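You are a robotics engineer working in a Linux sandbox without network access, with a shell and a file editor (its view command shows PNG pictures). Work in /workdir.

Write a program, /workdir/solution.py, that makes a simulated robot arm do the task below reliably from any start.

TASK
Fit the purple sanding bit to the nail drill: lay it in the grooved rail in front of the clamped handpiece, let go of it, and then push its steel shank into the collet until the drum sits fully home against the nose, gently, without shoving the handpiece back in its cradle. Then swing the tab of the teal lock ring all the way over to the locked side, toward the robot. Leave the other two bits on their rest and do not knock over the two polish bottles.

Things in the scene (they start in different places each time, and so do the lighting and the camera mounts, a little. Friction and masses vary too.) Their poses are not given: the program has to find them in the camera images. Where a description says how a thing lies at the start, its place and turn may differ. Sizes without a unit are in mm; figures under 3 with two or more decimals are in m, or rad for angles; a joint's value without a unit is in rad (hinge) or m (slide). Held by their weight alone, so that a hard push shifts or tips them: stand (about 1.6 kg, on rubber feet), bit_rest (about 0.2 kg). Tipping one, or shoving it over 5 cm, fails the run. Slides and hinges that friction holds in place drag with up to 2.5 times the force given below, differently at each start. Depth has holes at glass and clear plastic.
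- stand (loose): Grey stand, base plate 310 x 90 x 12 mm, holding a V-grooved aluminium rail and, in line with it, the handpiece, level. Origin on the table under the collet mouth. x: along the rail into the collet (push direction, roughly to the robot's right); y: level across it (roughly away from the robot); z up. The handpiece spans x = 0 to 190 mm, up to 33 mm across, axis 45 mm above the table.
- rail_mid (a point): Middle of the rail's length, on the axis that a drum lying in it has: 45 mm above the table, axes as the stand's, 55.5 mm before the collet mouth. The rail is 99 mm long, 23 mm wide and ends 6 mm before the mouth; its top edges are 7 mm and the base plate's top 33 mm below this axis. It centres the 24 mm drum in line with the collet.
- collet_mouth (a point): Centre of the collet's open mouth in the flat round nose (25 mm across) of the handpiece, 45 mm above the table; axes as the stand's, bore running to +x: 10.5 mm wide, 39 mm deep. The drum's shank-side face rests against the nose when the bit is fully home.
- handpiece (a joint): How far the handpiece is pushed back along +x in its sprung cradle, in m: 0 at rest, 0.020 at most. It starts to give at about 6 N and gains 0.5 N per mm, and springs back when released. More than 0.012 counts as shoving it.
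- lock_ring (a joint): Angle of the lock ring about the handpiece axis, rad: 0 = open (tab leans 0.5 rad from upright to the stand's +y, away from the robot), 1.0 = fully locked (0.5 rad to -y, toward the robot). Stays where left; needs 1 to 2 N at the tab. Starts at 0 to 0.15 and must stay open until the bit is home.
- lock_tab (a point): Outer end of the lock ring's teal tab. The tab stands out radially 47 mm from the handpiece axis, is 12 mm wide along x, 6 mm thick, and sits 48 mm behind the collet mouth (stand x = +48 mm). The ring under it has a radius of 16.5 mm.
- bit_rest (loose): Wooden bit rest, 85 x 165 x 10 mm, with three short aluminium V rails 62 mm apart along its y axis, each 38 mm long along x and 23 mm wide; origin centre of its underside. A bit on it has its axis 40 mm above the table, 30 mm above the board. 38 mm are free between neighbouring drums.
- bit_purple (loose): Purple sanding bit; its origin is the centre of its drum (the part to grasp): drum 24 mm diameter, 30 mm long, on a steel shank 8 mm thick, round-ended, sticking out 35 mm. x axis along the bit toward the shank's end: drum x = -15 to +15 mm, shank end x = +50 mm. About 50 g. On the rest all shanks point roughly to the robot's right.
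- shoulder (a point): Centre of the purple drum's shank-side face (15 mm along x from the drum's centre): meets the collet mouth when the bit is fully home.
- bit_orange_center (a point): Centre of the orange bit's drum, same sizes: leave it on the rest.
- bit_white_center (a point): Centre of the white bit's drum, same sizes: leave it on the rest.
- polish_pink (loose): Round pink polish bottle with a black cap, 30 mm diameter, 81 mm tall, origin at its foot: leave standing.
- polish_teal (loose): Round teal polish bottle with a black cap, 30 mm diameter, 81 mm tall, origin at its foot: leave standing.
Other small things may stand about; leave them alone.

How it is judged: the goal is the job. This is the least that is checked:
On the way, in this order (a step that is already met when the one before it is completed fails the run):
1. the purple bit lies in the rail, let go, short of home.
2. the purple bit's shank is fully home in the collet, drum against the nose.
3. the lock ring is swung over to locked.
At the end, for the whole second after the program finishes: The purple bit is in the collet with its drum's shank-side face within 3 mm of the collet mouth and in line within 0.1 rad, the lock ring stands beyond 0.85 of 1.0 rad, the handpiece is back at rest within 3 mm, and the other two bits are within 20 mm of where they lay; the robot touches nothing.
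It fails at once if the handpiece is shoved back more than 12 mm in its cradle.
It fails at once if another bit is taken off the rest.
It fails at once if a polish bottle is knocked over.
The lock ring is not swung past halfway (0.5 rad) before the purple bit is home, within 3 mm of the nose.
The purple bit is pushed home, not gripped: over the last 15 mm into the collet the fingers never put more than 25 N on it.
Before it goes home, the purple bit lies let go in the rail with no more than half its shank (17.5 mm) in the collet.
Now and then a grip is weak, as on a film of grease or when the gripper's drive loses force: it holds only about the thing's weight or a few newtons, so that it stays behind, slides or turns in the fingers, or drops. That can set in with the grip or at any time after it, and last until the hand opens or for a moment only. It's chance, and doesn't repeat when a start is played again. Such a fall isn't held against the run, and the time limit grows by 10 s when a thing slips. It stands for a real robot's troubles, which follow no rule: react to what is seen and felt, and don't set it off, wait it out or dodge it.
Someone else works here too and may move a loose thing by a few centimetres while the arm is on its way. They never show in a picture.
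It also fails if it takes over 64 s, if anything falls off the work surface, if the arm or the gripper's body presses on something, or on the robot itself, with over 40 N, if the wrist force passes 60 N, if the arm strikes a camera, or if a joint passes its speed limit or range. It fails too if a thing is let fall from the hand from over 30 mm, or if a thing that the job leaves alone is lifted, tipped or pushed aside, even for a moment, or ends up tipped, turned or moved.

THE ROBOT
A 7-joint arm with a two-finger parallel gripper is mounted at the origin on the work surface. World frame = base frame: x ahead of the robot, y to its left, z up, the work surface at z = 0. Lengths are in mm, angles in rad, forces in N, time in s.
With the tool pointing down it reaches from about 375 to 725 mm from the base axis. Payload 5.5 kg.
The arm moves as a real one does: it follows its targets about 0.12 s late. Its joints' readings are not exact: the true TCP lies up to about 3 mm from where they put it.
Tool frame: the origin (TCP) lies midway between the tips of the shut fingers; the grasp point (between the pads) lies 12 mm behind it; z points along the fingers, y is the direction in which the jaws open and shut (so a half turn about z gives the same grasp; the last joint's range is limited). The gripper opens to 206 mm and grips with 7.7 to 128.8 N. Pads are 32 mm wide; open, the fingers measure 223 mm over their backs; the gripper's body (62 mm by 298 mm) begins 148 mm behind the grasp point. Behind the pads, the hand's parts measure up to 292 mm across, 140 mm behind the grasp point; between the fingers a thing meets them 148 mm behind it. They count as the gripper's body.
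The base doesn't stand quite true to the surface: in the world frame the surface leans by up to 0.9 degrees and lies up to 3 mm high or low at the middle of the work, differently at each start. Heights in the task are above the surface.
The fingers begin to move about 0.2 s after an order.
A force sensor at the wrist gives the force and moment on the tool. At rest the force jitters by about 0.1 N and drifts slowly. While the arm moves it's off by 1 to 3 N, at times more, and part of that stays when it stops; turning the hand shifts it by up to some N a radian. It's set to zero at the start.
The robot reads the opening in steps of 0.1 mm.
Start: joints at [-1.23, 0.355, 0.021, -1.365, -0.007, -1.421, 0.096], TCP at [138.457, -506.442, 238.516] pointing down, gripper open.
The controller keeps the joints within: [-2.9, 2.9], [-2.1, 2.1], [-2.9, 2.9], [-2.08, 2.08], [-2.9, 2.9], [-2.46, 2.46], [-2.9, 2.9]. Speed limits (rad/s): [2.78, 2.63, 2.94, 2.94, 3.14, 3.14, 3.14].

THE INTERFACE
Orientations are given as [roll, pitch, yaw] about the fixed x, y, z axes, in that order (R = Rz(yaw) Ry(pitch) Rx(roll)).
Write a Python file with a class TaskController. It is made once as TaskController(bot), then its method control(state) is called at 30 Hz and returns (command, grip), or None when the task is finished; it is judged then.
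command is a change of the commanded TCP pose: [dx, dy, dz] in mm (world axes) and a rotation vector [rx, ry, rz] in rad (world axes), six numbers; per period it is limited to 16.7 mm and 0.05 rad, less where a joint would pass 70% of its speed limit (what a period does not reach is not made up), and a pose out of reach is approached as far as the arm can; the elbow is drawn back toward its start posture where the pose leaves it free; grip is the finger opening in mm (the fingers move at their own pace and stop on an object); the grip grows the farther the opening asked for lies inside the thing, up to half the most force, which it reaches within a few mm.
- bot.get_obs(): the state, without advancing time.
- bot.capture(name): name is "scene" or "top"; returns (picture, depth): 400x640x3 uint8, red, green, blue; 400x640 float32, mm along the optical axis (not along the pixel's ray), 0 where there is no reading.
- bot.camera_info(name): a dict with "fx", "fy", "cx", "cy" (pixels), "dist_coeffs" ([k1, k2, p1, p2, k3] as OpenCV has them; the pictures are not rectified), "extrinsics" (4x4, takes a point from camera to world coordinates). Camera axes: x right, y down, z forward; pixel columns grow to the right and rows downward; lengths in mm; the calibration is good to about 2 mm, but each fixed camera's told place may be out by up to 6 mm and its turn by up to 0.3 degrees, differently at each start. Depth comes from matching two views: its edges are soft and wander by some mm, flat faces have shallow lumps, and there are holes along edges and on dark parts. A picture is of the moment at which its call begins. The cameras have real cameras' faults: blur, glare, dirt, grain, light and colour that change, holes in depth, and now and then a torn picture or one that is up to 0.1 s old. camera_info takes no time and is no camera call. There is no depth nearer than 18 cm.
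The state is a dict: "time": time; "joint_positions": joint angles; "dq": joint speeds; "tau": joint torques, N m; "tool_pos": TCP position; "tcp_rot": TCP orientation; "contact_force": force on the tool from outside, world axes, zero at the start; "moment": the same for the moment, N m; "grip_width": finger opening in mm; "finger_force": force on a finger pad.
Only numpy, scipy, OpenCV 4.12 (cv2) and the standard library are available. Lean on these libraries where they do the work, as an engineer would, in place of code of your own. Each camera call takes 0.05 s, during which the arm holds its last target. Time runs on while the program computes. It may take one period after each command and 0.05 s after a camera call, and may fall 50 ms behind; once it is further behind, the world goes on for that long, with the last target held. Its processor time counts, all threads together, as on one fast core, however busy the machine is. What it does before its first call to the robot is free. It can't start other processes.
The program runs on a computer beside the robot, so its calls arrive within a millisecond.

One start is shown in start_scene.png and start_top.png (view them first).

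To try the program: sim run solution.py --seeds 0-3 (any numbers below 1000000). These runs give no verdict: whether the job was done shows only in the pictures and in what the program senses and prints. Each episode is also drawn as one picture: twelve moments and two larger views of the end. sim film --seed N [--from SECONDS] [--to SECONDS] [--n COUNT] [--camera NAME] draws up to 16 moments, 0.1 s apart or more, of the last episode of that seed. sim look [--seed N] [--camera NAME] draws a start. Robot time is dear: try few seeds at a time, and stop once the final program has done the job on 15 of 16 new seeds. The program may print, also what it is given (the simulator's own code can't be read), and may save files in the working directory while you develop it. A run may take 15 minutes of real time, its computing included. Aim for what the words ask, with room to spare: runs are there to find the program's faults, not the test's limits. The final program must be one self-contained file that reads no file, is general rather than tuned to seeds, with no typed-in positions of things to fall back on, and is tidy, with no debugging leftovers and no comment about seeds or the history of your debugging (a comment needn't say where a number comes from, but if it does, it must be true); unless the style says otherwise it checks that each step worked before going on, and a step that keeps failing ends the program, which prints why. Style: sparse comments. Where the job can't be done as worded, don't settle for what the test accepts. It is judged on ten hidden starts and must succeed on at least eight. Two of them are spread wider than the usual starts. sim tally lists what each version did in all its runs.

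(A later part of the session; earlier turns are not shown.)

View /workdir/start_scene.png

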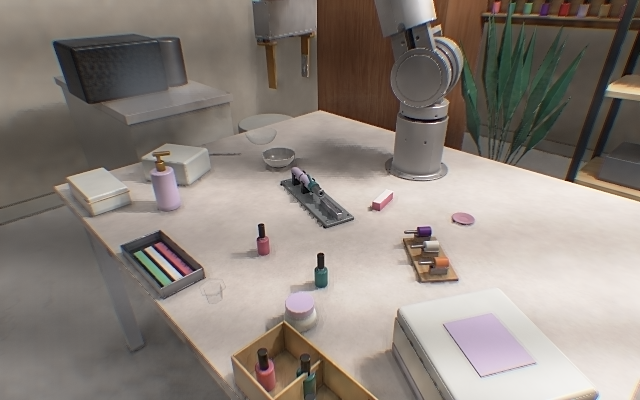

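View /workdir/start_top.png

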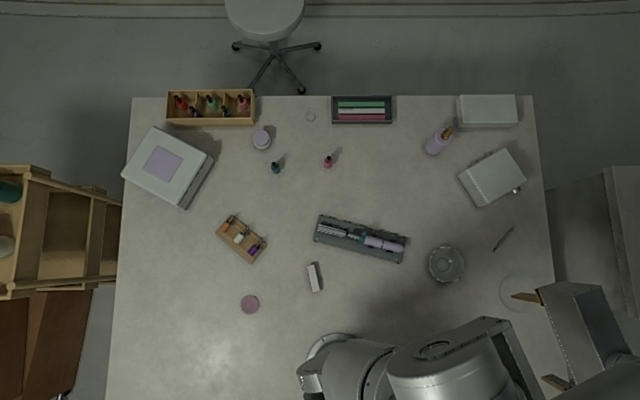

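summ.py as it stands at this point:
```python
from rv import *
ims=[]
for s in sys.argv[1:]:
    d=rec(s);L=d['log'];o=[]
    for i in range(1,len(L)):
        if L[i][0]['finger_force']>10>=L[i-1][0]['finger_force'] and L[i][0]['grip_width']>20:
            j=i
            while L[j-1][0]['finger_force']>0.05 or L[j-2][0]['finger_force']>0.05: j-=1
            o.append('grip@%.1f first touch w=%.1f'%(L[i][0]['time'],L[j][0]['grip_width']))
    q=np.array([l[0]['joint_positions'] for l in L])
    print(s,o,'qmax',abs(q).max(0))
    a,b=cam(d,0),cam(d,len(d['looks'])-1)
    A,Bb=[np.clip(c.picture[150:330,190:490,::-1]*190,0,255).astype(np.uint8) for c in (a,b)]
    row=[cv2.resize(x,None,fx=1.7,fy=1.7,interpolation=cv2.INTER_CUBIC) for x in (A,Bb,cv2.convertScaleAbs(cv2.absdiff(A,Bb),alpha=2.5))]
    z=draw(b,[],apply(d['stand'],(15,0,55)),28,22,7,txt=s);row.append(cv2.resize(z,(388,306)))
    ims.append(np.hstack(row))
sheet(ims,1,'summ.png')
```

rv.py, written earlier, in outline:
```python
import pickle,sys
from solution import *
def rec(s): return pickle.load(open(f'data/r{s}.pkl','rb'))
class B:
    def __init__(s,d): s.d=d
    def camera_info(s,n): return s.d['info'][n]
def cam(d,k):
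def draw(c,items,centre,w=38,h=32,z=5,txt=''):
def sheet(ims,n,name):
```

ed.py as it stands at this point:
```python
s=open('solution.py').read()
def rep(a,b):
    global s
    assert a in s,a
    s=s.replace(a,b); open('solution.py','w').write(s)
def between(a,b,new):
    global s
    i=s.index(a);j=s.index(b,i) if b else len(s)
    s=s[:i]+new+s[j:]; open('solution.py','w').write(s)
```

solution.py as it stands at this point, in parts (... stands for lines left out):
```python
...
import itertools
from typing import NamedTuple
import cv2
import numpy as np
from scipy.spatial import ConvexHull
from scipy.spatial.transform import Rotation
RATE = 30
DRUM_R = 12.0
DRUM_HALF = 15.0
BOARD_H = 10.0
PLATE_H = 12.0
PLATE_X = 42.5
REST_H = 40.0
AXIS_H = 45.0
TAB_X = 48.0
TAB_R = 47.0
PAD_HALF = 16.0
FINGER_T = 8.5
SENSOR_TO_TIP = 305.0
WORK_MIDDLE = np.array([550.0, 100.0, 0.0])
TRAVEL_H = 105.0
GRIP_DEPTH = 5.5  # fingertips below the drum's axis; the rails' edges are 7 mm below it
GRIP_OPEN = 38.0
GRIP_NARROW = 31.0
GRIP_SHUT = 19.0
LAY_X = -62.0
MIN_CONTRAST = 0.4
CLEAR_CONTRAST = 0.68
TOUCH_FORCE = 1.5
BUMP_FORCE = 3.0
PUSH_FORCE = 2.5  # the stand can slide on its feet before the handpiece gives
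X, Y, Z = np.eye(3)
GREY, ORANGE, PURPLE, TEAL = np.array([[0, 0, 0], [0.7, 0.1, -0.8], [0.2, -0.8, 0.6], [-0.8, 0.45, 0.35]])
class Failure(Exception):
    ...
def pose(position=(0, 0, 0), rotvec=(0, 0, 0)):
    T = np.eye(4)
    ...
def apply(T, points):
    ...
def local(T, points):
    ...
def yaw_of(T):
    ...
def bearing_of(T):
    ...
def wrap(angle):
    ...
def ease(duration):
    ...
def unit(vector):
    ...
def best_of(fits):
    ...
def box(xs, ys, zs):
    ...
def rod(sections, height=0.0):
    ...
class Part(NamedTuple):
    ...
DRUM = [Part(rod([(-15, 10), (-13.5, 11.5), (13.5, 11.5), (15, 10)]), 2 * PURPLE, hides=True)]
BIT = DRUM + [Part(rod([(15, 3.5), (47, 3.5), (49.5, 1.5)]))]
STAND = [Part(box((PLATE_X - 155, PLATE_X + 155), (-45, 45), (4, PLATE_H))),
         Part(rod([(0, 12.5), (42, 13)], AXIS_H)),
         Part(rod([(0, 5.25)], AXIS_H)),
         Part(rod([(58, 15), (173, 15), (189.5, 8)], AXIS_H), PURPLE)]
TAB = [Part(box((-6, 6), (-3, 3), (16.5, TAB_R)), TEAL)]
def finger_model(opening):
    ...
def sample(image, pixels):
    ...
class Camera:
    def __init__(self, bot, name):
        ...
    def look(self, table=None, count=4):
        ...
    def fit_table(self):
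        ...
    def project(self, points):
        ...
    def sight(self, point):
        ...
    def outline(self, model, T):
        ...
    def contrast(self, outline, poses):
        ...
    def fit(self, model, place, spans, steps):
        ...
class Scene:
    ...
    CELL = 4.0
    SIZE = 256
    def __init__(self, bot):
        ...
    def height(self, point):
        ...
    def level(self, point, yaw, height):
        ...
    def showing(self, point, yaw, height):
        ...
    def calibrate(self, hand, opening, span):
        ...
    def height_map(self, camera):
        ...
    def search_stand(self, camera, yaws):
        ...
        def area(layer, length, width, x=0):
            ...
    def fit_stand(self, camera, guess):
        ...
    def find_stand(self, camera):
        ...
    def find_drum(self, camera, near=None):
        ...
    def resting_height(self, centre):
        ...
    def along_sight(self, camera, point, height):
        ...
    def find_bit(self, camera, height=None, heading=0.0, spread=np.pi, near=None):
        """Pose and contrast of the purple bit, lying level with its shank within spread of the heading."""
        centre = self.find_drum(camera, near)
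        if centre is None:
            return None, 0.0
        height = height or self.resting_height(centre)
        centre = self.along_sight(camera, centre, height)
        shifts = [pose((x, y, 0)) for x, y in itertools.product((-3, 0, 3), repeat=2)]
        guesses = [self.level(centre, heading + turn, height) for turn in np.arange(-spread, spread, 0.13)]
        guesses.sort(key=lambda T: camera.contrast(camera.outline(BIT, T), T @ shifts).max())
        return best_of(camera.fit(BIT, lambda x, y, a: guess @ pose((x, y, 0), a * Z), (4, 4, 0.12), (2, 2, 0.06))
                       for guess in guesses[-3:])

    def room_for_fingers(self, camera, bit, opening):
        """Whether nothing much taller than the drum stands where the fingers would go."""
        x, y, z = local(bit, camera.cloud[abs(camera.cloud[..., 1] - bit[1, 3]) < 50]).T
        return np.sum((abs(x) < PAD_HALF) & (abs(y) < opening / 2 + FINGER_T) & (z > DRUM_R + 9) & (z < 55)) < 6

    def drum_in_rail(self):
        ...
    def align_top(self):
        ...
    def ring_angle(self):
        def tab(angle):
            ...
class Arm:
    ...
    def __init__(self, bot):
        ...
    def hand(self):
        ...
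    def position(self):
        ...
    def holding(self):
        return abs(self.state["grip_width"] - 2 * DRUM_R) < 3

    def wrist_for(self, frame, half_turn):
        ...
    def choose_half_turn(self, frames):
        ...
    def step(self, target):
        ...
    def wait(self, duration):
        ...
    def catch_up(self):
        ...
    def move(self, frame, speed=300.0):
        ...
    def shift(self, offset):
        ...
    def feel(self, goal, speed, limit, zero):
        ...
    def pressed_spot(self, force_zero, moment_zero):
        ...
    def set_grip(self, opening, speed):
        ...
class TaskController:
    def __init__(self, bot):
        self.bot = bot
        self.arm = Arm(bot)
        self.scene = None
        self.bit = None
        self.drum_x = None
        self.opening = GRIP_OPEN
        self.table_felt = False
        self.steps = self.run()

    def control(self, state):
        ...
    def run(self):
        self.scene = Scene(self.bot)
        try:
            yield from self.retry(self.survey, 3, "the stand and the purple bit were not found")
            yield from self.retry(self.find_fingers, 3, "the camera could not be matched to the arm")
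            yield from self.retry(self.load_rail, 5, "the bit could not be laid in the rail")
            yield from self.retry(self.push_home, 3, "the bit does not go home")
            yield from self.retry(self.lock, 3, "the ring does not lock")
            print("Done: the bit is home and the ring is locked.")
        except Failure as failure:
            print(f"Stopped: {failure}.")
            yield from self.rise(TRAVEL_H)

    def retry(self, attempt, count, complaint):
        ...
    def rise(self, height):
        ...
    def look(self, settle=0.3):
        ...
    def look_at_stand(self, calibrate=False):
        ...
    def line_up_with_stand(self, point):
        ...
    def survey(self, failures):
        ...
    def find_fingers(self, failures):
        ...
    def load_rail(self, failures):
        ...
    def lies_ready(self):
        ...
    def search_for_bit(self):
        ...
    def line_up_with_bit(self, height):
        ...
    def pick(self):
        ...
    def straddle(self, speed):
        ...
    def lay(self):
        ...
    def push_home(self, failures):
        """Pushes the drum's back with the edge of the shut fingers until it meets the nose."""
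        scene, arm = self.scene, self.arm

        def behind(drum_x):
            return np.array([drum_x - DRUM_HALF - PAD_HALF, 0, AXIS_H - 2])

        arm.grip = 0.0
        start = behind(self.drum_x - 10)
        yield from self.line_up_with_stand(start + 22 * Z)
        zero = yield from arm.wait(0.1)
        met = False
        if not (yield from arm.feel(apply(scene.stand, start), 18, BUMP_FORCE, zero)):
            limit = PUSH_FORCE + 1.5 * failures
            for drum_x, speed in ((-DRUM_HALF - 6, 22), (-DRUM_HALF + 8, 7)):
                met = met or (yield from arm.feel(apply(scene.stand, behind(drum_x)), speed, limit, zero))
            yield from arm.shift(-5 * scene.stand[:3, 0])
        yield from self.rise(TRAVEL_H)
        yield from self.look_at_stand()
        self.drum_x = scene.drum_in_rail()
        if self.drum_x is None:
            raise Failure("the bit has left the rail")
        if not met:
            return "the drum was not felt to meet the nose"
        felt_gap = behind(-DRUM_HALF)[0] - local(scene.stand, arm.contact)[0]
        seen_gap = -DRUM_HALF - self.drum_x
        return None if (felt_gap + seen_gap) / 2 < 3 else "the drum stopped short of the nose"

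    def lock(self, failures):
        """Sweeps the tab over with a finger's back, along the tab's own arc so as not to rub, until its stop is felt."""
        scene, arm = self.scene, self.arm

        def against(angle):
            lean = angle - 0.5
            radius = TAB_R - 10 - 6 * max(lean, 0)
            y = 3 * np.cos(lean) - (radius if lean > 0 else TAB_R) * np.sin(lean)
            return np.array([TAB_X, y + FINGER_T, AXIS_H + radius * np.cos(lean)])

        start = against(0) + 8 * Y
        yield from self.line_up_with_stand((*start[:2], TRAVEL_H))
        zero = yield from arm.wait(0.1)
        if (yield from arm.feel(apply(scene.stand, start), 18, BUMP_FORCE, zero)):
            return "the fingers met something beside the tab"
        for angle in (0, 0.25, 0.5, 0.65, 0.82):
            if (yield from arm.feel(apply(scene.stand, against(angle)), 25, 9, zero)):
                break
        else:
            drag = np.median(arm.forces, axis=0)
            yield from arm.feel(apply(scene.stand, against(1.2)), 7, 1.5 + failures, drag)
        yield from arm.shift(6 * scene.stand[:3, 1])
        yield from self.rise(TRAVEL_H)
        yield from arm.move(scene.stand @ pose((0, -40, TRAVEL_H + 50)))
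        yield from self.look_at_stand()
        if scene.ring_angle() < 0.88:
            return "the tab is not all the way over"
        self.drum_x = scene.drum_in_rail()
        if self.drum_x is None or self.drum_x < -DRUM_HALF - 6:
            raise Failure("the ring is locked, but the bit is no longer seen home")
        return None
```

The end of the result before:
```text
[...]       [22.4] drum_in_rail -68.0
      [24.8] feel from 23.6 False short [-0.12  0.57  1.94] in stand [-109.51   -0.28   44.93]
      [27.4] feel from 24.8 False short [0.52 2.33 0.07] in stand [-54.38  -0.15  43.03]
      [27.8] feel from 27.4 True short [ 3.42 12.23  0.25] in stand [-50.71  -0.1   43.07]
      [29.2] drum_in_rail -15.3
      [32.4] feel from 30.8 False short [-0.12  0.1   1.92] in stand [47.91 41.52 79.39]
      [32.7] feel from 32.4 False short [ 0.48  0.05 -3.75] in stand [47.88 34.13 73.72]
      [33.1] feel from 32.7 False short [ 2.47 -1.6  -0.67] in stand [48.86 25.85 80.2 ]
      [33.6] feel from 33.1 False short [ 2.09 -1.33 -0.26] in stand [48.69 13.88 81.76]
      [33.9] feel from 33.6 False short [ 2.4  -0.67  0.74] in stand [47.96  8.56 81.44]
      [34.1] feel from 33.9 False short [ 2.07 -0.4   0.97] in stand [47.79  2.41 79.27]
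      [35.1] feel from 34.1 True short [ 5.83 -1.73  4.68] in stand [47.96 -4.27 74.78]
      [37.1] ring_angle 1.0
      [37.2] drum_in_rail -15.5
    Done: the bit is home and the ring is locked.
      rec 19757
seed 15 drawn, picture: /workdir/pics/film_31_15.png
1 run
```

```bash
cd /workdir; python3 summ.py 11 13 14 15; cat > t11.py <<'E'
from rv import *
ims=[]
for s in (14,):
  d=rec(s)
  for k in range(3,len(d['looks'])):
    c=cam(d,k);f=[f for f in d['fits'] if f[0]==k and f[1]=='bit']
    if not f: continue
    print(k,[(round(yaw_of(g[3]),3),round(g[4],2)) for g in f])
    f=max(f,key=lambda f:f[4])
    ims.append(draw(c,[(BIT,f[3],f[5])],f[3][:3,3],19,16,10,txt='%d %s'%(k,c.name)))
sheet(ims[:5],5,'f.png')
a=cv2.imread('pics/f.png');b=cv2.imread('pics/summ.png');cv2.imwrite('pics/f.png',np.vstack([a[:,:b.shape[1]],b]))
E
python3 t11.py; python3 rv.py 14 11.6 12.9 3
```

View /workdir/pics/f.png

```text
11 ['grip@12.4 first touch w=24.5', 'grip@23.7 first touch w=23.7'] qmax [1.23 0.83 0.42 1.53 0.23 1.42 2.22]
13 ['grip@11.8 first touch w=25.7', 'grip@25.9 first touch w=23.7'] qmax [1.23 0.69 0.4  1.75 0.16 1.42 2.39]
14 ['grip@12.2 first touch w=27.9', 'grip@35.4 first touch w=37.9', 'grip@35.9 first touch w=37.9', 'grip@38.5 first touch w=23.5'] qmax [1.23 0.67 0.19 1.83 0.11 1.42 2.35]
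15 ['grip@13.2 first touch w=27.9'] qmax [1.23 0.58 0.17 1.87 0.24 1.42 2.29]
3 [(np.float64(-1.609), np.float64(0.67)), (np.float64(-1.607), np.float64(0.7)), (np.float64(-1.612), np.float64(0.67)), (np.float64(-1.714), np.float64(0.96)), (np.float64(-1.599), np.float64(0.96)), (np.float64(-1.597), np.float64(0.96))]
4 [(np.float64(-1.717), np.float64(0.97)), (np.float64(-1.592), np.float64(0.97)), (np.float64(-1.602), np.float64(0.97))]
5 [(np.float64(-1.719), np.float64(0.91)), (np.float64(-1.602), np.float64(0.92)), (np.float64(-1.604), np.float64(0.92))]
6 [(np.float64(-1.717), np.float64(0.98)), (np.float64(-1.607), np.float64(0.96)), (np.float64(-1.609), np.float64(0.97))]
11 [(np.float64(-1.364), np.float64(0.96)), (np.float64(-1.427), np.float64(0.99)), (np.float64(-1.429), np.float64(1.0))]
12 [(np.float64(-1.442), np.float64(1.03)), (np.float64(-1.287), np.float64(0.99)), (np.float64(-1.439), np.float64(1.03))]
13 [(np.float64(-1.444), np.float64(1.0)), (np.float64(-1.449), np.float64(1.0)), (np.float64(-1.304), np.float64(0.97))]
14 [(np.float64(-1.397), np.float64(0.9)), (np.float64(-1.519), np.float64(0.94)), (np.float64(-1.492), np.float64(0.94))]
11.62 [-262.08   10.5    34.5 ] [-262.11   10.32   35.12] [-0.06  0.49 -0.04] 35.8 38.1 0.0
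11.72 [-262.08   10.5    34.5 ] [-261.57   10.08   34.17] [-0.09 -0.08 -0.25] 32.4 38.1 0.0
11.82 [-262.08   10.5    34.5 ] [-261.67   10.06   34.13] [ 0.02  0.14 -0.31] 29.1 36.6 0.0
11.92 [-262.08   10.5    34.5 ] [-261.98    9.99   34.14] [-0.32 -0.03 -0.33] 25.7 33.5 0.0
12.02 [-262.08   10.5    34.5 ] [-262.11    9.94   34.15] [-0.19 -0.17 -0.47] 22.4 30.1 0.0
12.12 [-262.08   10.5    34.5 ] [-262.07    9.96   34.16] [-0.14  0.65 -0.12] 19.0 26.8 0.4
12.22 [-262.08   10.5    34.5 ] [-261.96    9.98   34.18] [-0.07  0.55  0.12] 19.0 23.7 21.3
12.32 [-262.08   10.5    34.5 ] [-261.96    9.98   34.17] [-0.17  0.54 -0.21] 19.0 23.1 64.4
12.42 [-262.08   10.51   34.89] [-261.94    9.98   34.17] [-0.21  0.39 -0.23] 19.0 23.1 64.4
12.52 [-262.05   10.54   40.62] [-261.96    9.97   34.18] [-0.34  0.45 -0.16] 19.0 23.1 64.4
12.62 [-262.     10.6    52.12] [-261.32    8.35   35.58] [-0.25  0.07 -2.75] 19.0 23.1 64.4
12.72 [-261.92   10.68   67.11] [-260.1     6.13   45.75] [-0.23 -0.65 -3.1 ] 19.0 23.1 64.4
12.82 [-261.85   10.76   82.63] [-260.66    9.02   63.51] [-0.25  0.9  -0.7 ] 19.0 23.1 64.4
```

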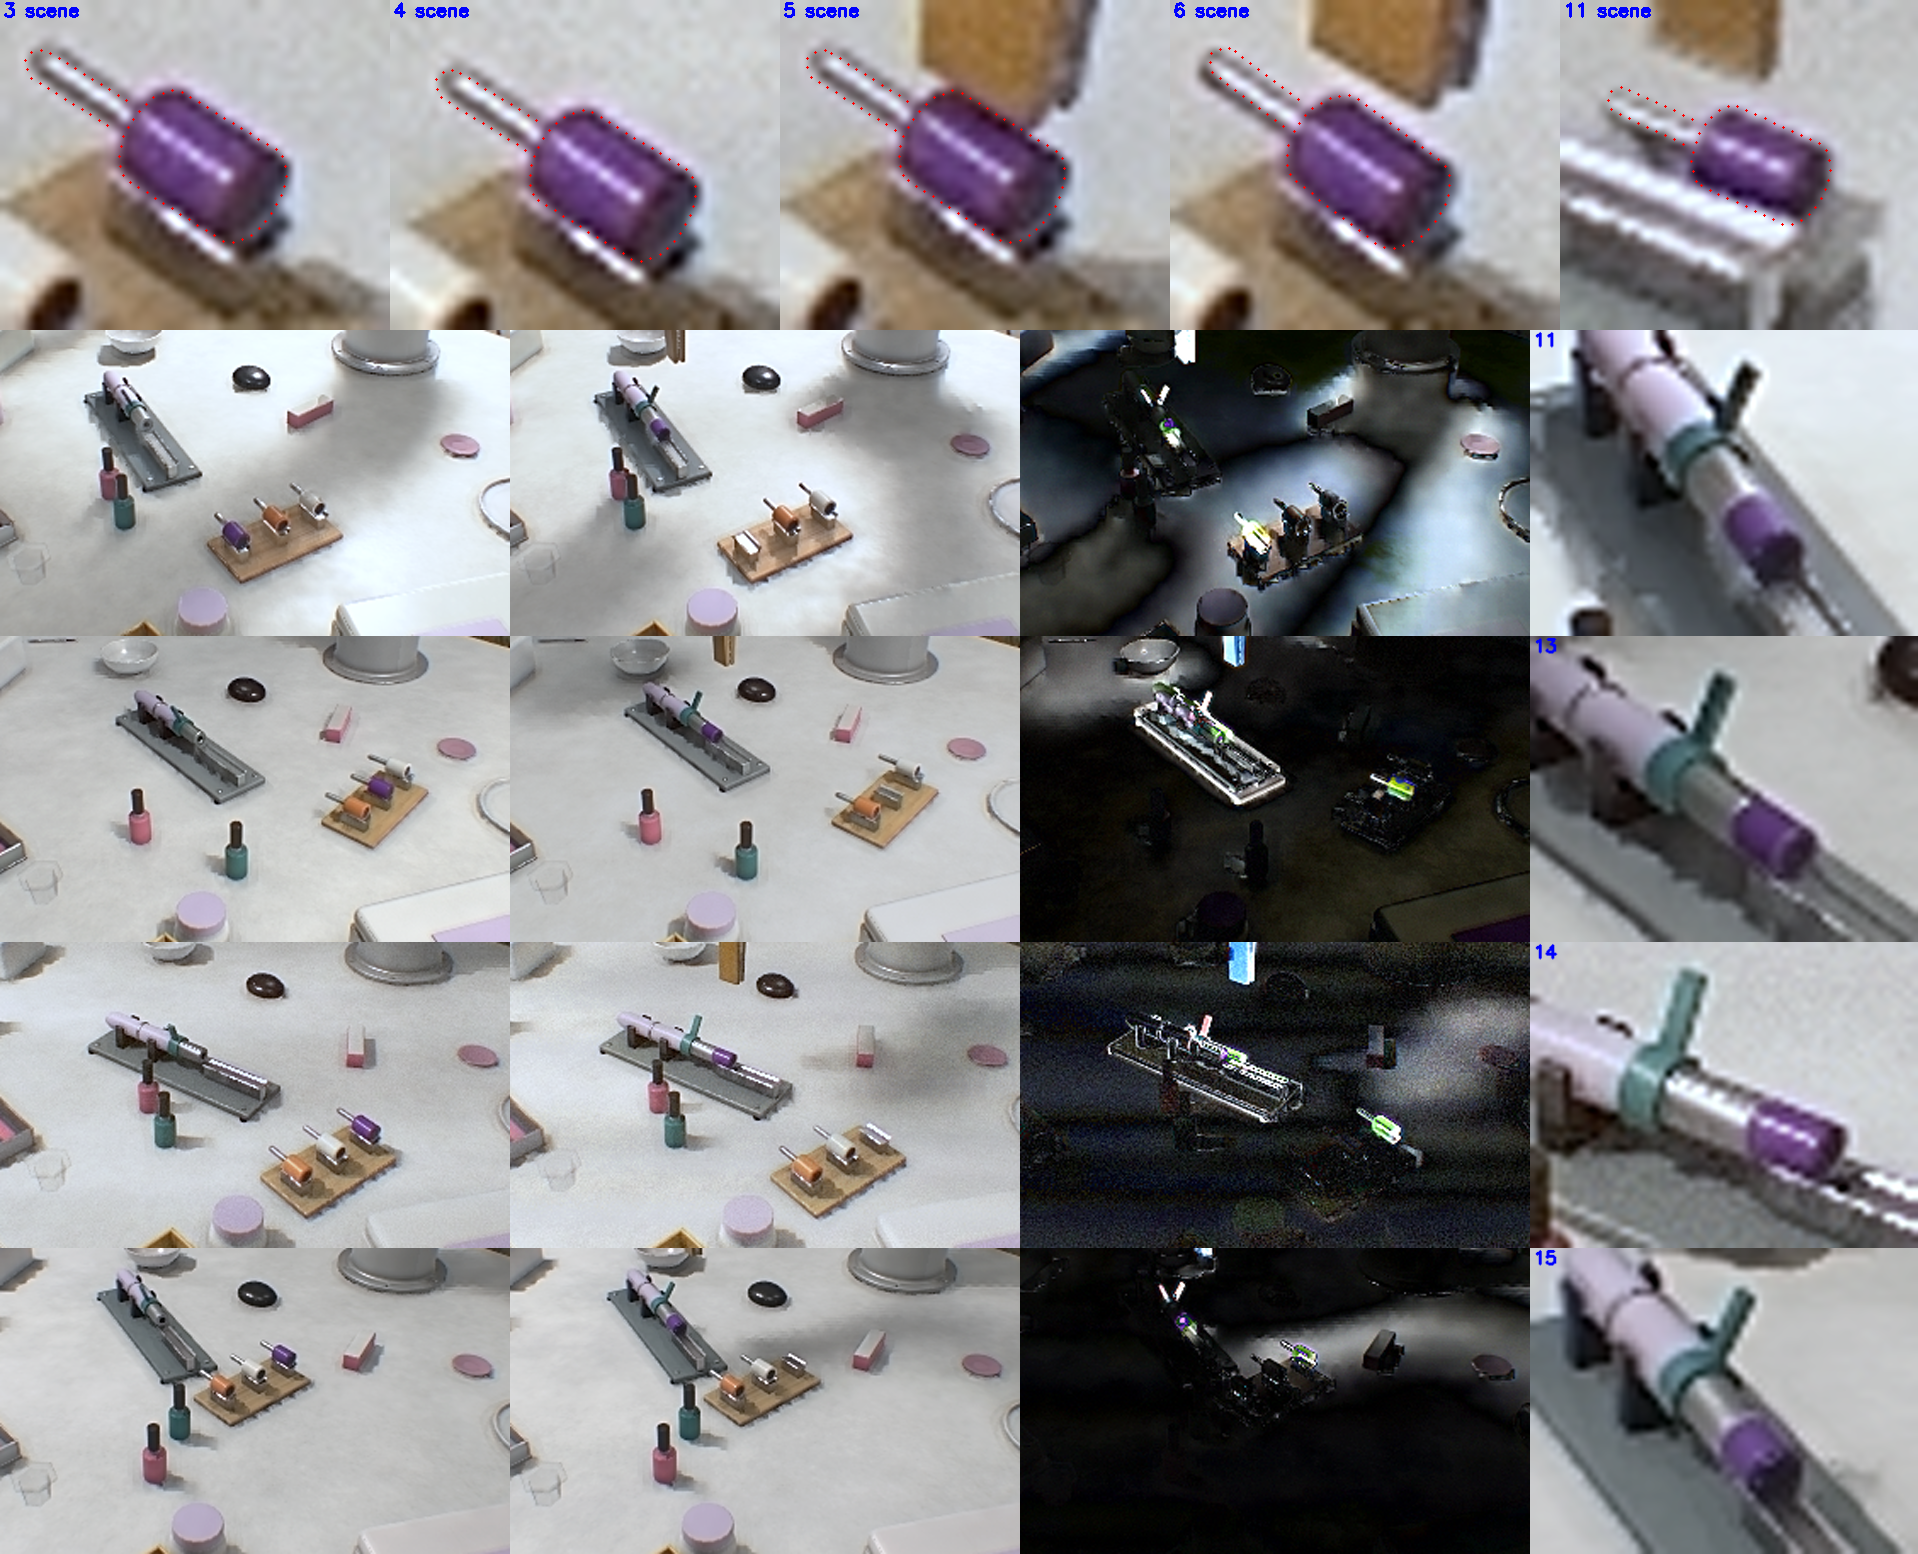

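```bash
cd /workdir; python3 - <<'E'
from ed import *
between("        return best_of(camera.fit(BIT","    def room_for",'''        fits = [camera.fit(BIT, lambda x, y, a: guess @ pose((x, y, 0), a * Z), (4, 4, 0.12), (2, 2, 0.06))
                for guess in guesses[-3:]]
        best, score = best_of(fits)
        # A highlight on the shank makes two fits of about equal score, one on each side of it.
        turns = [wrap(yaw_of(T) - yaw_of(best)) for T, other in fits if other > score - 0.03]
        turn = max((t for t in turns if abs(t) < 0.2), key=abs) / 2
        return best @ pose(rotvec=turn * Z), score

''')
rep('''- 2 * DRUM_R) < 3
''','''- 2 * DRUM_R) < 3 and self.state["finger_force"] > 0.05
''')
between("        felt_gap =","    def lock",'''        gaps = behind(-DRUM_HALF)[0] - local(scene.stand, arm.contact)[0], -DRUM_HALF - self.drum_x
        if min(gaps) > 3 or max(gaps) > 9:
            return "the drum is short of the nose by {:.0f} mm as felt, {:.0f} mm as seen".format(*gaps)
        return None

''')
rep("(-DRUM_HALF - 6, 22)","(-DRUM_HALF - 8, 22)")
rep('''        if scene.ring_angle() < 0.88:
''','''        self.ring = scene.ring_angle()
        if self.ring < 0.88:
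''')
rep("        self.drum_x = None\n","        self.drum_x = None\n        self.ring = None\n")
rep('''print("Done: the bit is home and the ring is locked.")''','''print(f"Done: the drum is seen {-DRUM_HALF - self.drum_x:.1f} mm from the nose, the ring at {self.ring:.2f} rad.")''')
E
cat solution.py; awk 'length>120{print FILENAME":"FNR}' solution.py
```

```text
"""Fits the purple sanding bit to the nail drill and locks the collet. Units: mm, rad, N, s."""
import itertools
from typing import NamedTuple

import cv2
import numpy as np
from scipy.spatial import ConvexHull
from scipy.spatial.transform import Rotation

RATE = 30
DRUM_R = 12.0
DRUM_HALF = 15.0
BOARD_H = 10.0
PLATE_H = 12.0
PLATE_X = 42.5
REST_H = 40.0
AXIS_H = 45.0
TAB_X = 48.0
TAB_R = 47.0
PAD_HALF = 16.0
FINGER_T = 8.5
SENSOR_TO_TIP = 305.0

WORK_MIDDLE = np.array([550.0, 100.0, 0.0])
TRAVEL_H = 105.0
GRIP_DEPTH = 5.5  # fingertips below the drum's axis; the rails' edges are 7 mm below it
GRIP_OPEN = 38.0
GRIP_NARROW = 31.0
GRIP_SHUT = 19.0
LAY_X = -62.0
MIN_CONTRAST = 0.4
CLEAR_CONTRAST = 0.68
TOUCH_FORCE = 1.5
BUMP_FORCE = 3.0
PUSH_FORCE = 2.5  # the stand can slide on its feet before the handpiece gives

X, Y, Z = np.eye(3)
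GREY, ORANGE, PURPLE, TEAL = np.array([[0, 0, 0], [0.7, 0.1, -0.8], [0.2, -0.8, 0.6], [-0.8, 0.45, 0.35]])


class Failure(Exception):
    pass


def pose(position=(0, 0, 0), rotvec=(0, 0, 0)):
    T = np.eye(4)
    T[:3, :3] = cv2.Rodrigues(np.array(rotvec, float))[0]
    T[:3, 3] = position
    return T


def apply(T, points):
    return np.asarray(points) @ T[:3, :3].T + T[:3, 3]


def local(T, points):
    return (np.asarray(points) - T[:3, 3]) @ T[:3, :3]


def yaw_of(T):
    return np.arctan2(T[1, 0], T[0, 0])


def bearing_of(T):
    return np.arctan2(T[1, 3], T[0, 3])


def wrap(angle):
    return (angle + np.pi) % (2 * np.pi) - np.pi


def ease(duration):
    count = int(RATE * duration) + 1
    return (1 - np.cos(np.pi * np.arange(1, count + 1) / count)) / 2


def unit(vector):
    return vector / np.linalg.norm(vector)


def best_of(fits):
    return max(fits, key=lambda fit: fit[1])


def box(xs, ys, zs):
    return np.array(list(itertools.product(xs, ys, zs)), float)


def rod(sections, height=0.0):
    """Corners of a round body along x, from (x, radius) sections."""
    turn = np.linspace(0, 2 * np.pi, 16, endpoint=False)
    return np.array([(x, r * np.cos(a), height + r * np.sin(a)) for x, r in sections for a in turn])


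class Part(NamedTuple):
    """A convex piece of a model."""
    corners: np.ndarray
    tint: np.ndarray = GREY
    hides: bool = False
    low_edge_weight: float = 1.0


DRUM = [Part(rod([(-15, 10), (-13.5, 11.5), (13.5, 11.5), (15, 10)]), 2 * PURPLE, hides=True)]
BIT = DRUM + [Part(rod([(15, 3.5), (47, 3.5), (49.5, 1.5)]))]
STAND = [Part(box((PLATE_X - 155, PLATE_X + 155), (-45, 45), (4, PLATE_H))),
         Part(rod([(0, 12.5), (42, 13)], AXIS_H)),
         Part(rod([(0, 5.25)], AXIS_H)),
         Part(rod([(58, 15), (173, 15), (189.5, 8)], AXIS_H), PURPLE)]
TAB = [Part(box((-6, 6), (-3, 3), (16.5, TAB_R)), TEAL)]


def finger_model(opening):
    finger = np.vstack([box((-15.5, 15.5), (2.25, 8.75), (0,)), box((-15.5, 15.5), (2.25, 11.5), (-55,))])
    finger += opening / 2 * Y
    # Only the short edge at the tip keeps the fit from sliding along the finger.
    return [Part(finger * (1, side, 1), 2.5 * ORANGE, hides=True, low_edge_weight=8) for side in (1, -1)]


def sample(image, pixels):
    grid = pixels.reshape(-1, pixels.shape[-2], 2).astype(np.float32)
    return cv2.remap(image, grid, None, cv2.INTER_LINEAR).reshape(pixels.shape[:-1] + image.shape[2:])


class Camera:
    def __init__(self, bot, name):
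        self.bot, self.name = bot, name
        info = bot.camera_info(name)
        self.K = np.array([[info["fx"], 0, info["cx"]], [0, info["fy"], info["cy"]], [0, 0, 1]])
        self.dist = np.array(info["dist_coeffs"], float)
        self.T = np.array(info["extrinsics"], float)
        pixels = np.mgrid[:640, :400].T.astype(np.float32)
        flat = cv2.undistortPoints(pixels.reshape(-1, 1, 2), self.K, self.dist).reshape(400, 640, 2)
        self.rays = np.dstack([flat, np.ones((400, 640), np.float32)])
        self.table_range = None

    def look(self, table=None, count=4):
        """Fuses a few frames; depth is scaled so that the table lies where it is known to be."""
        pictures, depths = zip(*(self.bot.capture(self.name) for _ in range(count)))
        pictures = np.array(pictures, np.float32)
        pictures /= np.median(pictures[:, 130:320:6, 150:500:6], axis=(1, 2), keepdims=True) + 1
        self.picture = (pictures.sum(0) - pictures.max(0) - pictures.min(0)) / (count - 2)
        readings = np.count_nonzero(depths, axis=0)
        self.depth = np.sum(depths, axis=0) / np.where(readings, readings, np.nan).astype(np.float32)
        if table is not None:
            self.depth *= local(table, self.T[:3, 3])[2] / self.table_range
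        self.nearest = cv2.erode(np.nan_to_num(self.depth, nan=1e4), np.ones((3, 3)))
        self.cloud = cv2.transform(self.rays * self.depth[..., None], self.T[:3])

    def fit_table(self):
        """Returns the table's lean as a rotation vector."""
        points = self.cloud[::3, ::3].reshape(-1, 3) - WORK_MIDDLE
        points = points[(abs(points) < (280, 480, 25)).all(1)]
        A, z = np.c_[points[:, :2], np.ones(len(points))], points[:, 2]
        near = np.ones(len(z), bool)
        for band in (10, 6, 4, 4, 4, 4):
            a, b, c = plane = np.linalg.lstsq(A[near], z[near], rcond=None)[0]
            near = abs(z - A @ plane) < band
        lean = np.array([b, -a, 0])
        self.table_range = local(pose(WORK_MIDDLE + c * Z, lean), self.T[:3, 3])[2]
        return lean

    def project(self, points):
        # cv2.projectPoints always works out its Jacobian too, which is too slow for the pose searches.
        p = local(self.T, points)
        flat = p[..., :2] / p[..., 2:]
        r2 = (flat ** 2).sum(-1, keepdims=True)
        k1, k2, p1, p2, k3 = self.dist
        flat = flat * (1 + r2 * (k1 + r2 * (k2 + r2 * k3)) + 2 * flat @ [[p2], [p1]]) + r2 * (p2, p1)
        return flat * self.K.diagonal()[:2] + self.K[:2, 2]

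    def sight(self, point):
        return unit(point - self.T[:3, 3])

    def outline(self, model, T):
        """Visible silhouette points of a model at pose T, with their normals in the picture, tints and weights."""
        hulls = [ConvexHull(self.project(apply(T, part.corners)), qhull_options="QJ") for part in model]
        ranges = [local(self.T, apply(T, part.corners.mean(0)))[2] for part in model]
        rows = []
        for part, hull, distance in zip(model, hulls, ranges):
            ring = np.append(hull.vertices, hull.vertices[0])
            sides = np.diff(hull.points[ring], axis=0)
            lengths = np.linalg.norm(sides, axis=1)
            at = np.interp(np.arange(0.5, lengths.sum()), np.r_[0, lengths.cumsum()], np.arange(len(ring)))
            side, share = at.astype(int), at[:, None] % 1
            points = part.corners[ring[side]] * (1 - share) + part.corners[ring[side + 1]] * share
            normals = sides[side, ::-1] * (1, -1) / lengths[side, None]
            weights = np.where(normals[:, 1] > 0.45, part.low_edge_weight, 1)
            placed = apply(T, points)
            pixels = self.project(placed)
            seen = sample(self.nearest, pixels) > local(self.T, placed)[:, 2] - 45
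            for other, other_hull, other_distance in zip(model, hulls, ranges):
                if other.hides and other_distance < distance:
                    seen &= (pixels @ other_hull.equations[:, :2].T + other_hull.equations[:, 2]).max(1) > 1
            rows.append(np.c_[points, normals, np.tile(part.tint, (len(points), 1)), weights][seen])
        return np.split(np.vstack(rows), [3, 5, 8], axis=1)

    def contrast(self, outline, poses):
        """How well the outline follows the picture's edges at each of the poses."""
        points, normals, tints, weights = outline
        if len(points) < 15:
            return np.zeros(len(poses))
        pixels = self.project([apply(T, points) for T in poses])
        step = sample(self.picture, pixels - 0.7 * normals) - sample(self.picture, pixels + 0.7 * normals)
        strength = np.sqrt(np.linalg.norm(step, axis=-1) + 0.05) + 2 * (step * tints).sum(-1)
        return np.average(strength, axis=1, weights=weights[:, 0])

    def fit(self, model, place, spans, steps):
        """The best pose place(*values), values within about +-spans, and its contrast; the grid is refined in turn."""
        spans, steps = np.array(spans, float), np.array(steps, float)
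        best = np.zeros(len(spans))
        for _ in range(4):
            grid = best + list(itertools.product(*(np.arange(-s, s + d / 2, d) for s, d in zip(spans, steps))))
            scores = self.contrast(self.outline(model, place(*best)), [place(*values) for values in grid])
            if scores.any():
                best = grid[scores.argmax()]
            spans = steps = steps / 2
        return place(*best), scores.max()


class Scene:
    """What the cameras know of the table, the stand and the purple bit, in the robot's frame."""
    CELL = 4.0
    SIZE = 256

    def __init__(self, bot):
        self.side, self.top = cameras = Camera(bot, "scene"), Camera(bot, "top")
        for camera in cameras:
            camera.look(count=5)
        leans = [camera.fit_table() for camera in cameras]
        self.table = pose(WORK_MIDDLE, np.mean(leans, axis=0))
        for camera, lean in zip(cameras, leans):
            camera.T = self.table @ np.linalg.inv(pose(WORK_MIDDLE, lean)) @ camera.T
        self.stand = None

    def height(self, point):
        return local(self.table, point)[..., 2]

    def level(self, point, yaw, height):
        return self.table @ pose((*local(self.table, point)[:2], height), yaw * Z)

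    def showing(self, point, yaw, height):
        """A frame for the hand, its yaw near the given one, in which the side camera sees the fingertips well."""
        ray = self.side.sight(point)
        facing = np.arctan2(ray[1], ray[0])
        return self.level(point, facing + np.clip(wrap(yaw - facing), 0.8, 1.0), height)

    def calibrate(self, hand, opening, span):
        """Shifts the side camera across its line of sight so that it sees the fingers where the arm has them."""
        ray = self.side.sight(hand[:3, 3])
        across = unit(np.cross(ray, Z))
        up = np.cross(across, ray)
        seen, score = self.side.fit(finger_model(opening), lambda u, v: pose(u * across + v * up) @ hand,
                                    (span, span), (1.5, 1.5))
        if score > MIN_CONTRAST:
            self.side.T[:3, 3] += hand[:3, 3] - seen[:3, 3]
        return score > MIN_CONTRAST

    def height_map(self, camera):
        points = local(self.table, camera.cloud[camera.cloud[..., 2] > -30])
        cells = np.rint(points[:, :2] / self.CELL + self.SIZE / 2).astype(int)
        keep = ((cells >= 0) & (cells < self.SIZE)).all(1) & (points[:, 2] < 70)
        index = cells[keep] @ (1, self.SIZE)
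        count = np.bincount(index, minlength=self.SIZE ** 2)
        total = np.bincount(index, points[keep, 2], self.SIZE ** 2)
        return (total / np.where(count, count, np.nan)).reshape(self.SIZE, self.SIZE).astype(np.float32)

    def search_stand(self, camera, yaws):
        """Rough pose of the stand, from the heights of table, plate, rail and handpiece."""
        def area(layer, length, width, x=0):
            size = [2 * int(s / self.CELL / 2) + 1 for s in (length, width)]
            return np.roll(cv2.blur(layer, size), -round(x / self.CELL), axis=1)

        heights = self.height_map(camera)
        layers = cv2.merge([np.nan_to_num(np.exp(-((heights - h) / spread) ** 2) - 0.3)
                            for h, spread in ((0, 6), (12, 6), (33, 10), (55, 12))])
        middle = self.SIZE / 2
        found = []
        for yaw in yaws:
            turn = cv2.getRotationMatrix2D((middle, middle), np.degrees(yaw), 1)
            table, plate, rail, handpiece = cv2.split(cv2.warpAffine(layers, turn, heights.shape))
            scores = (3 * area(table, 340, 124) - 2 * area(table, 310, 90) + 2 * area(plate, 306, 86)
                      - area(plate, 306, 43) + area(rail, 95, 20, -55.5 - PLATE_X)
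                      + area(handpiece, 183, 22, 95 - PLATE_X))
            _, score, _, cell = cv2.minMaxLoc(scores)
            found.append((score, yaw, *((np.array(cell) - middle) * self.CELL)))
        _, yaw, x, y = max(found)
        return self.table @ pose(rotvec=yaw * Z) @ pose((x - PLATE_X, y, 0))

    def fit_stand(self, camera, guess):
        guess = self.level(apply(guess, PLATE_X * X), yaw_of(guess), 0)
        to_mouth = pose(-PLATE_X * X)
        return camera.fit(STAND, lambda x, y, a: guess @ pose((x, y, 0), a * Z) @ to_mouth,
                          (7.5, 8, 0.06), (2.5, 2, 0.02))

    def find_stand(self, camera):
        if self.stand is None:
            guesses = [self.search_stand(camera, np.arange(-np.pi, 0, 0.05))]
        else:
            guesses = [self.stand, self.search_stand(camera, yaw_of(self.stand) + np.linspace(-0.4, 0.4, 17))]
        stand, score = best_of(self.fit_stand(camera, guess) for guess in guesses)
        if score > MIN_CONTRAST:
            self.stand = stand
        return score > MIN_CONTRAST

    def find_drum(self, camera, near=None):
        """Rough centre of the purple drum: the most purple spot low over the table, off the lilac handpiece."""
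        red, green, blue = cv2.split(np.log(cv2.GaussianBlur(camera.picture, None, 1) + 0.05))
        purple = blue - green + 0.5 * (red - green) - 2 * np.maximum(red - blue, 0)
        rows, cols = np.nonzero(purple > 0.12)
        points = camera.cloud[rows, cols]
        x, y, z = local(self.stand, points).T
        reach = np.hypot(points[:, 0], points[:, 1])
        possible = (reach > 250) & (reach < 820) & (points[:, 0] > 150) & (z > 0) & (z < 66)
        possible &= (x < 40) | (x > 215) | (abs(y) > 28)
        if near is not None:
            possible &= np.linalg.norm(points - near, axis=1) < 90
        if not possible.any():
            return None
        values = np.where(possible, purple[rows, cols], 0)
        peak = values.argmax()
        blob = (values > 0.55 * values[peak]) & (np.linalg.norm(points - points[peak], axis=1) < 40)
        if values[peak] < (0.35 if near is None else 0.22) or blob.sum() < 12:
            return None
        ray = camera.rays[rows[blob], cols[blob]].mean(0)
        return apply(camera.T, ray * (np.median(camera.depth[rows[blob], cols[blob]]) + 7))

    def resting_height(self, centre):
        """Height of the axis of a drum seen near this point, by what it can be lying on."""
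        x, y, z = local(self.stand, centre)
        heights = (PLATE_H + DRUM_R, AXIS_H) if abs(x - PLATE_X) < 155 and abs(y) < 45 else (DRUM_R, BOARD_H + DRUM_R, REST_H)
        return min(heights, key=lambda h: abs(h - z))

    def along_sight(self, camera, point, height):
        ray = camera.sight(point)
        return point + ray * (height - self.height(point)) / (ray @ self.table[:3, 2])

    def find_bit(self, camera, height=None, heading=0.0, spread=np.pi, near=None):
        """Pose and contrast of the purple bit, lying level with its shank within spread of the heading."""
< truncated lines 339-454 >
...e(share * offset) @ start)

    def feel(self, goal, speed, limit, zero):
        """Goes straight toward a point; stops and returns True when the force against it passes zero by the limit."""
        way = goal - self.target[:3, 3]
        count = int(RATE * np.linalg.norm(way) / speed) + 1
        self.forces = []
        for _ in range(count):
            yield self.step(pose(way / count) @ self.target)
            self.forces.append(self.state["contact_force"])
            # The wrist sensor errs in motion, so it needs a margin unless the fingers feel something too.
            margin = 0 if self.state["finger_force"] > 0.3 else 3
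            if (zero - self.forces[-1]) @ unit(way) > limit + margin:
                self.contact = self.position()
                lead = (self.target[:3, 3] - self.contact) @ unit(way)
                yield self.step(pose(-(2 * abs(lead) + 0.5) * unit(way)) @ self.target)
                return True
        return False

    def pressed_spot(self, force_zero, moment_zero):
        """Level offset from the TCP to where something presses up on the fingers."""
        force = self.state["contact_force"] - force_zero
        moment = 1000 * (self.state["moment"] - moment_zero) - np.cross(SENSOR_TO_TIP * self.target[:3, 2], force)
        return np.cross(Z, moment) / max(force[2], 1)

    def set_grip(self, opening, speed):
        count = int(RATE * abs(opening - self.grip) / speed) + 2
        for self.grip in np.linspace(self.grip, opening, count)[1:]:
            yield self.step(self.target)
        yield from self.wait(0.25)


class TaskController:
    def __init__(self, bot):
        self.bot = bot
        self.arm = Arm(bot)
        self.scene = None
        self.bit = None
        self.drum_x = None
        self.ring = None
        self.opening = GRIP_OPEN
        self.table_felt = False
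        self.steps = self.run()

    def control(self, state):
        self.arm.state = state
        return next(self.steps, None)

    def run(self):
        self.scene = Scene(self.bot)
        try:
            yield from self.retry(self.survey, 3, "the stand and the purple bit were not found")
            yield from self.retry(self.find_fingers, 3, "the camera could not be matched to the arm")
            yield from self.retry(self.load_rail, 5, "the bit could not be laid in the rail")
            yield from self.retry(self.push_home, 3, "the bit does not go home")
            yield from self.retry(self.lock, 3, "the ring does not lock")
            print(f"Done: the drum is seen {-DRUM_HALF - self.drum_x:.1f} mm from the nose, the ring at {self.ring:.2f} rad.")
        except Failure as failure:
            print(f"Stopped: {failure}.")
            yield from self.rise(TRAVEL_H)

    def retry(self, attempt, count, complaint):
        """An attempt is told how often it has failed; it returns None when it has worked, or else what went wrong."""
        for failures in range(count):
            trouble = yield from attempt(failures)
            if trouble is None:
                return
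            print(f"{self.arm.state['time']:.1f} s: {trouble}.")
            yield from self.rise(TRAVEL_H)
        raise Failure(complaint)

    def rise(self, height):
        lift = height - self.scene.height(self.arm.target[:3, 3])
        if lift > 1:
            yield from self.arm.shift(lift * Z)

    def look(self, settle=0.3):
        """Takes the side view; returns the pose the hand had in it."""
        yield from self.arm.wait(settle)
        before = self.arm.hand()
        self.scene.side.look(self.scene.table)
        hand = (before + self.arm.hand()) / 2
        yield from self.arm.catch_up()
        return hand

    def look_at_stand(self, calibrate=False):
        for _ in range(3):
            hand = yield from self.look()
            if calibrate:
                self.scene.calibrate(hand, self.arm.state["grip_width"], span=6)
            if self.scene.find_stand(self.scene.side):
                return
        raise Failure("the stand is lost from view")

    def line_up_with_stand(self, point):
        """Goes to a point of the stand's frame, and follows if the stand has been moved meanwhile."""
        for _ in range(4):
            yield from self.arm.move(self.scene.stand @ pose(point))
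            yield from self.look_at_stand()
            if np.linalg.norm(apply(self.scene.stand, point) - self.arm.target[:3, 3]) < 5:
                return
        raise Failure("the hand cannot be lined up with the stand")

    def survey(self, failures):
        scene = self.scene
        cameras = scene.top, scene.side
        yield from self.arm.wait(0.04 + 0.2 * failures)
        for camera in cameras:
            camera.look(scene.table)
        if not any(scene.find_stand(camera) for camera in cameras):
            return "the stand is not to be seen"
        self.bit, _ = best_of(scene.find_bit(camera, REST_H, -np.pi / 2, np.pi / 2) for camera in cameras)
        return "the purple bit is not to be seen" if self.bit is None else None

    def find_fingers(self, failures):
        scene, arm = self.scene, self.arm
        show = scene.showing(self.bit[:3, 3], yaw_of(self.bit), 125 + 25 * failures)
        arm.choose_half_turn([show, self.bit, scene.stand])
        yield from arm.move(show, 480)
        hand = yield from self.look(0.6)
        arm.target = arm.hand()
        found = scene.calibrate(hand, arm.state["grip_width"], span=18)
        return None if found else "the fingers are not to be seen"

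    def load_rail(self, failures):
        if self.arm.holding():
            return (yield from self.lay())
        trouble = None
        if failures:
            self.arm.grip = GRIP_OPEN
            yield from self.look_at_stand()
            if self.lies_ready():
                return None
            trouble = yield from self.search_for_bit()
        return trouble or (yield from self.pick()) or (yield from self.lay())

    def lies_ready(self):
        self.drum_x = self.scene.drum_in_rail()
        return self.drum_x is not None and self.drum_x < -DRUM_HALF - 21

    def search_for_bit(self):
        """Finds a bit that has slipped, from above if the side view is poor, and goes over it."""
        scene, arm = self.scene, self.arm
        camera = scene.side
        bit, score = scene.find_bit(camera)
        if score < CLEAR_CONTRAST:
            raised = scene.level(arm.target[:3, 3], yaw_of(arm.target) - arm.half_turn, 230)
            yield from arm.move(raised, 480)
            yield from arm.move(pose(rotvec=(-0.75 - bearing_of(raised)) * Z) @ raised, 480)
            yield from self.look_at_stand()
            camera = scene.top
            camera.look(scene.table)
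            scene.align_top()
            bit, _ = best_of([scene.find_bit(scene.top), scene.find_bit(scene.side)])
            yield from arm.move(raised, 480)
        if bit is None or not 340 < np.hypot(*bit[:2, 3]) < 770:
            return "the purple bit is not to be seen within reach"
        openings = [opening for opening in (GRIP_OPEN, GRIP_NARROW) if scene.room_for_fingers(camera, bit, opening)]
        if not openings:
            return "there is no room for the fingers beside the bit"
        self.bit, self.opening = bit, openings[0]
        arm.choose_half_turn([bit, scene.stand])
        arm.grip = 0.0
        yield from arm.move(scene.level(bit[:3, 3], yaw_of(bit), TRAVEL_H), 480)
        yield from self.look()
        return None

    def line_up_with_bit(self, height):
        """Brings the shut fingers just above the drum, following it if it has moved; open, they would hide it."""
        scene, arm = self.scene, self.arm
        for _ in range(5):
            bit, _ = scene.find_bit(scene.side, height, yaw_of(self.bit), 0.6, self.bit[:3, 3])
            self.bit = scene.level(self.bit[:3, 3], yaw_of(self.bit), height) if bit is None else bit
            x, y, z = local(self.bit, arm.position())
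            if abs(x) < 8 and abs(y) < 5 and z < DRUM_R + 28:
                return True
            yield from arm.move(self.bit @ pose((DRUM_R + 11) * Z))
            yield from self.look()
        return False

    def pick(self):
        """Touches the drum's top for its height, then grips it just below its axis."""
        scene, arm = self.scene, self.arm
        arm.grip = 0.0
        if not (yield from self.line_up_with_bit(scene.height(self.bit[:3, 3]))):
            return "the purple bit does not keep still"
        zero = yield from arm.wait(0.1)
        if not (yield from arm.feel(self.bit[:3, 3], 8, TOUCH_FORCE, zero)):
            return "the drum is not felt where it is seen"
        height = scene.height(arm.contact) - DRUM_R
        if not self.table_felt:
            scene.table[2, 3] += height - REST_H
            height, self.table_felt = REST_H, True
        yield from self.rise(height + DRUM_R + 20)
        yield from self.look(0.2)
        if not (yield from self.line_up_with_bit(height)):
            return "the purple bit does not keep still"
        arm.grip = self.opening
        yield from arm.move(self.bit @ pose((DRUM_R + 11) * Z))
        if not (yield from self.straddle(18 if height > REST_H - 5 else 12)):
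            return "the fingers met something beside the drum"
        yield from arm.set_grip(GRIP_SHUT, 35)
        if not arm.holding():
            yield from arm.set_grip(self.opening, 100)
            return "the fingers did not close on the drum"
        yield from self.rise(TRAVEL_H)
        return None if arm.holding() else "the bit did not come up"

    def straddle(self, speed):
        """Lowers the open fingers around the drum. If a low edge stops one, draws the drum clear by its crown."""
        arm = self.arm
        goal = apply(self.bit, -GRIP_DEPTH * Z)
        zero = yield from arm.wait(0.15)
        moment_zero = self.arm.state["moment"]
        for _ in range(3):
            if not (yield from arm.feel(goal, speed, BUMP_FORCE, zero)):
                return True
            short = arm.contact[2] - goal[2]
            if not 2.5 < short < GRIP_DEPTH + 5:
                return short <= 2.5
            away = -22 * unit(arm.pressed_spot(zero, moment_zero))
            yield from arm.set_grip(GRIP_SHUT, 60)
            yield from arm.shift(3 * Z)
            yield from arm.shift(away)
            yield from arm.set_grip(GRIP_NARROW, 60)
            goal = goal + away
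        return False

    def lay(self):
        scene, arm = self.scene, self.arm
        seat = np.array([LAY_X, 0, AXIS_H - GRIP_DEPTH])
        yield from arm.move(scene.showing(apply(scene.stand, seat), yaw_of(scene.stand), TRAVEL_H))
        if arm.holding():
            yield from self.look_at_stand(calibrate=True)
            yield from self.line_up_with_stand(seat + 32 * Z)
        if not arm.holding():
            return "the bit slipped out of the fingers"
        zero = yield from arm.wait(0.1)
        if (yield from arm.feel(apply(scene.stand, seat + 6 * Z), 18, BUMP_FORCE, zero)):
            # The bit has turned in the fingers and its shank is down first: a light grip lets it turn back.
            yield from arm.set_grip(2 * DRUM_R - 0.2, 35)
            yield from arm.feel(apply(scene.stand, seat), 10, 8, zero)
        else:
            yield from arm.feel(apply(scene.stand, seat - 6 * Z), 8, TOUCH_FORCE, zero)
        if local(scene.stand, arm.position())[2] > seat[2] + 20:
            yield from arm.set_grip(GRIP_SHUT, 35)
            return "the bit met something above the rail"
        yield from arm.set_grip(GRIP_OPEN - 4, 35)
        yield from self.rise(AXIS_H + DRUM_R + 12)
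        arm.grip = 0.0
        yield from arm.move(scene.stand @ pose((LAY_X - 40, 0, AXIS_H + 50)))
        yield from self.look_at_stand()
        return None if self.lies_ready() else "the bit does not lie in the rail"

    def push_home(self, failures):
        """Pushes the drum's back with the edge of the shut fingers until it meets the nose."""
        scene, arm = self.scene, self.arm

        def behind(drum_x):
            return np.array([drum_x - DRUM_HALF - PAD_HALF, 0, AXIS_H - 2])

        arm.grip = 0.0
        start = behind(self.drum_x - 10)
        yield from self.line_up_with_stand(start + 22 * Z)
        zero = yield from arm.wait(0.1)
        met = False
        if not (yield from arm.feel(apply(scene.stand, start), 18, BUMP_FORCE, zero)):
            limit = PUSH_FORCE + 1.5 * failures
            for drum_x, speed in ((-DRUM_HALF - 8, 22), (-DRUM_HALF + 8, 7)):
                met = met or (yield from arm.feel(apply(scene.stand, behind(drum_x)), speed, limit, zero))
            yield from arm.shift(-5 * scene.stand[:3, 0])
        yield from self.rise(TRAVEL_H)
        yield from self.look_at_stand()
        self.drum_x = scene.drum_in_rail()
        if self.drum_x is None:
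            raise Failure("the bit has left the rail")
        if not met:
            return "the drum was not felt to meet the nose"
        gaps = behind(-DRUM_HALF)[0] - local(scene.stand, arm.contact)[0], -DRUM_HALF - self.drum_x
        if min(gaps) > 3 or max(gaps) > 9:
            return "the drum is short of the nose by {:.0f} mm as felt, {:.0f} mm as seen".format(*gaps)
        return None

    def lock(self, failures):
        """Sweeps the tab over with a finger's back, along the tab's own arc so as not to rub, until its stop is felt."""
        scene, arm = self.scene, self.arm

        def against(angle):
            lean = angle - 0.5
            radius = TAB_R - 10 - 6 * max(lean, 0)
            y = 3 * np.cos(lean) - (radius if lean > 0 else TAB_R) * np.sin(lean)
            return np.array([TAB_X, y + FINGER_T, AXIS_H + radius * np.cos(lean)])

        start = against(0) + 8 * Y
        yield from self.line_up_with_stand((*start[:2], TRAVEL_H))
        zero = yield from arm.wait(0.1)
        if (yield from arm.feel(apply(scene.stand, start), 18, BUMP_FORCE, zero)):
            return "the fingers met something beside the tab"
        for angle in (0, 0.25, 0.5, 0.65, 0.82):
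            if (yield from arm.feel(apply(scene.stand, against(angle)), 25, 9, zero)):
                break
        else:
            drag = np.median(arm.forces, axis=0)
            yield from arm.feel(apply(scene.stand, against(1.2)), 7, 1.5 + failures, drag)
        yield from arm.shift(6 * scene.stand[:3, 1])
        yield from self.rise(TRAVEL_H)
        yield from arm.move(scene.stand @ pose((0, -40, TRAVEL_H + 50)))
        yield from self.look_at_stand()
        self.ring = scene.ring_angle()
        if self.ring < 0.88:
            return "the tab is not all the way over"
        self.drum_x = scene.drum_in_rail()
        if self.drum_x is None or self.drum_x < -DRUM_HALF - 6:
            raise Failure("the ring is locked, but the bit is no longer seen home")
        return None
solution.py:330
solution.py:510
solution.py:738
```

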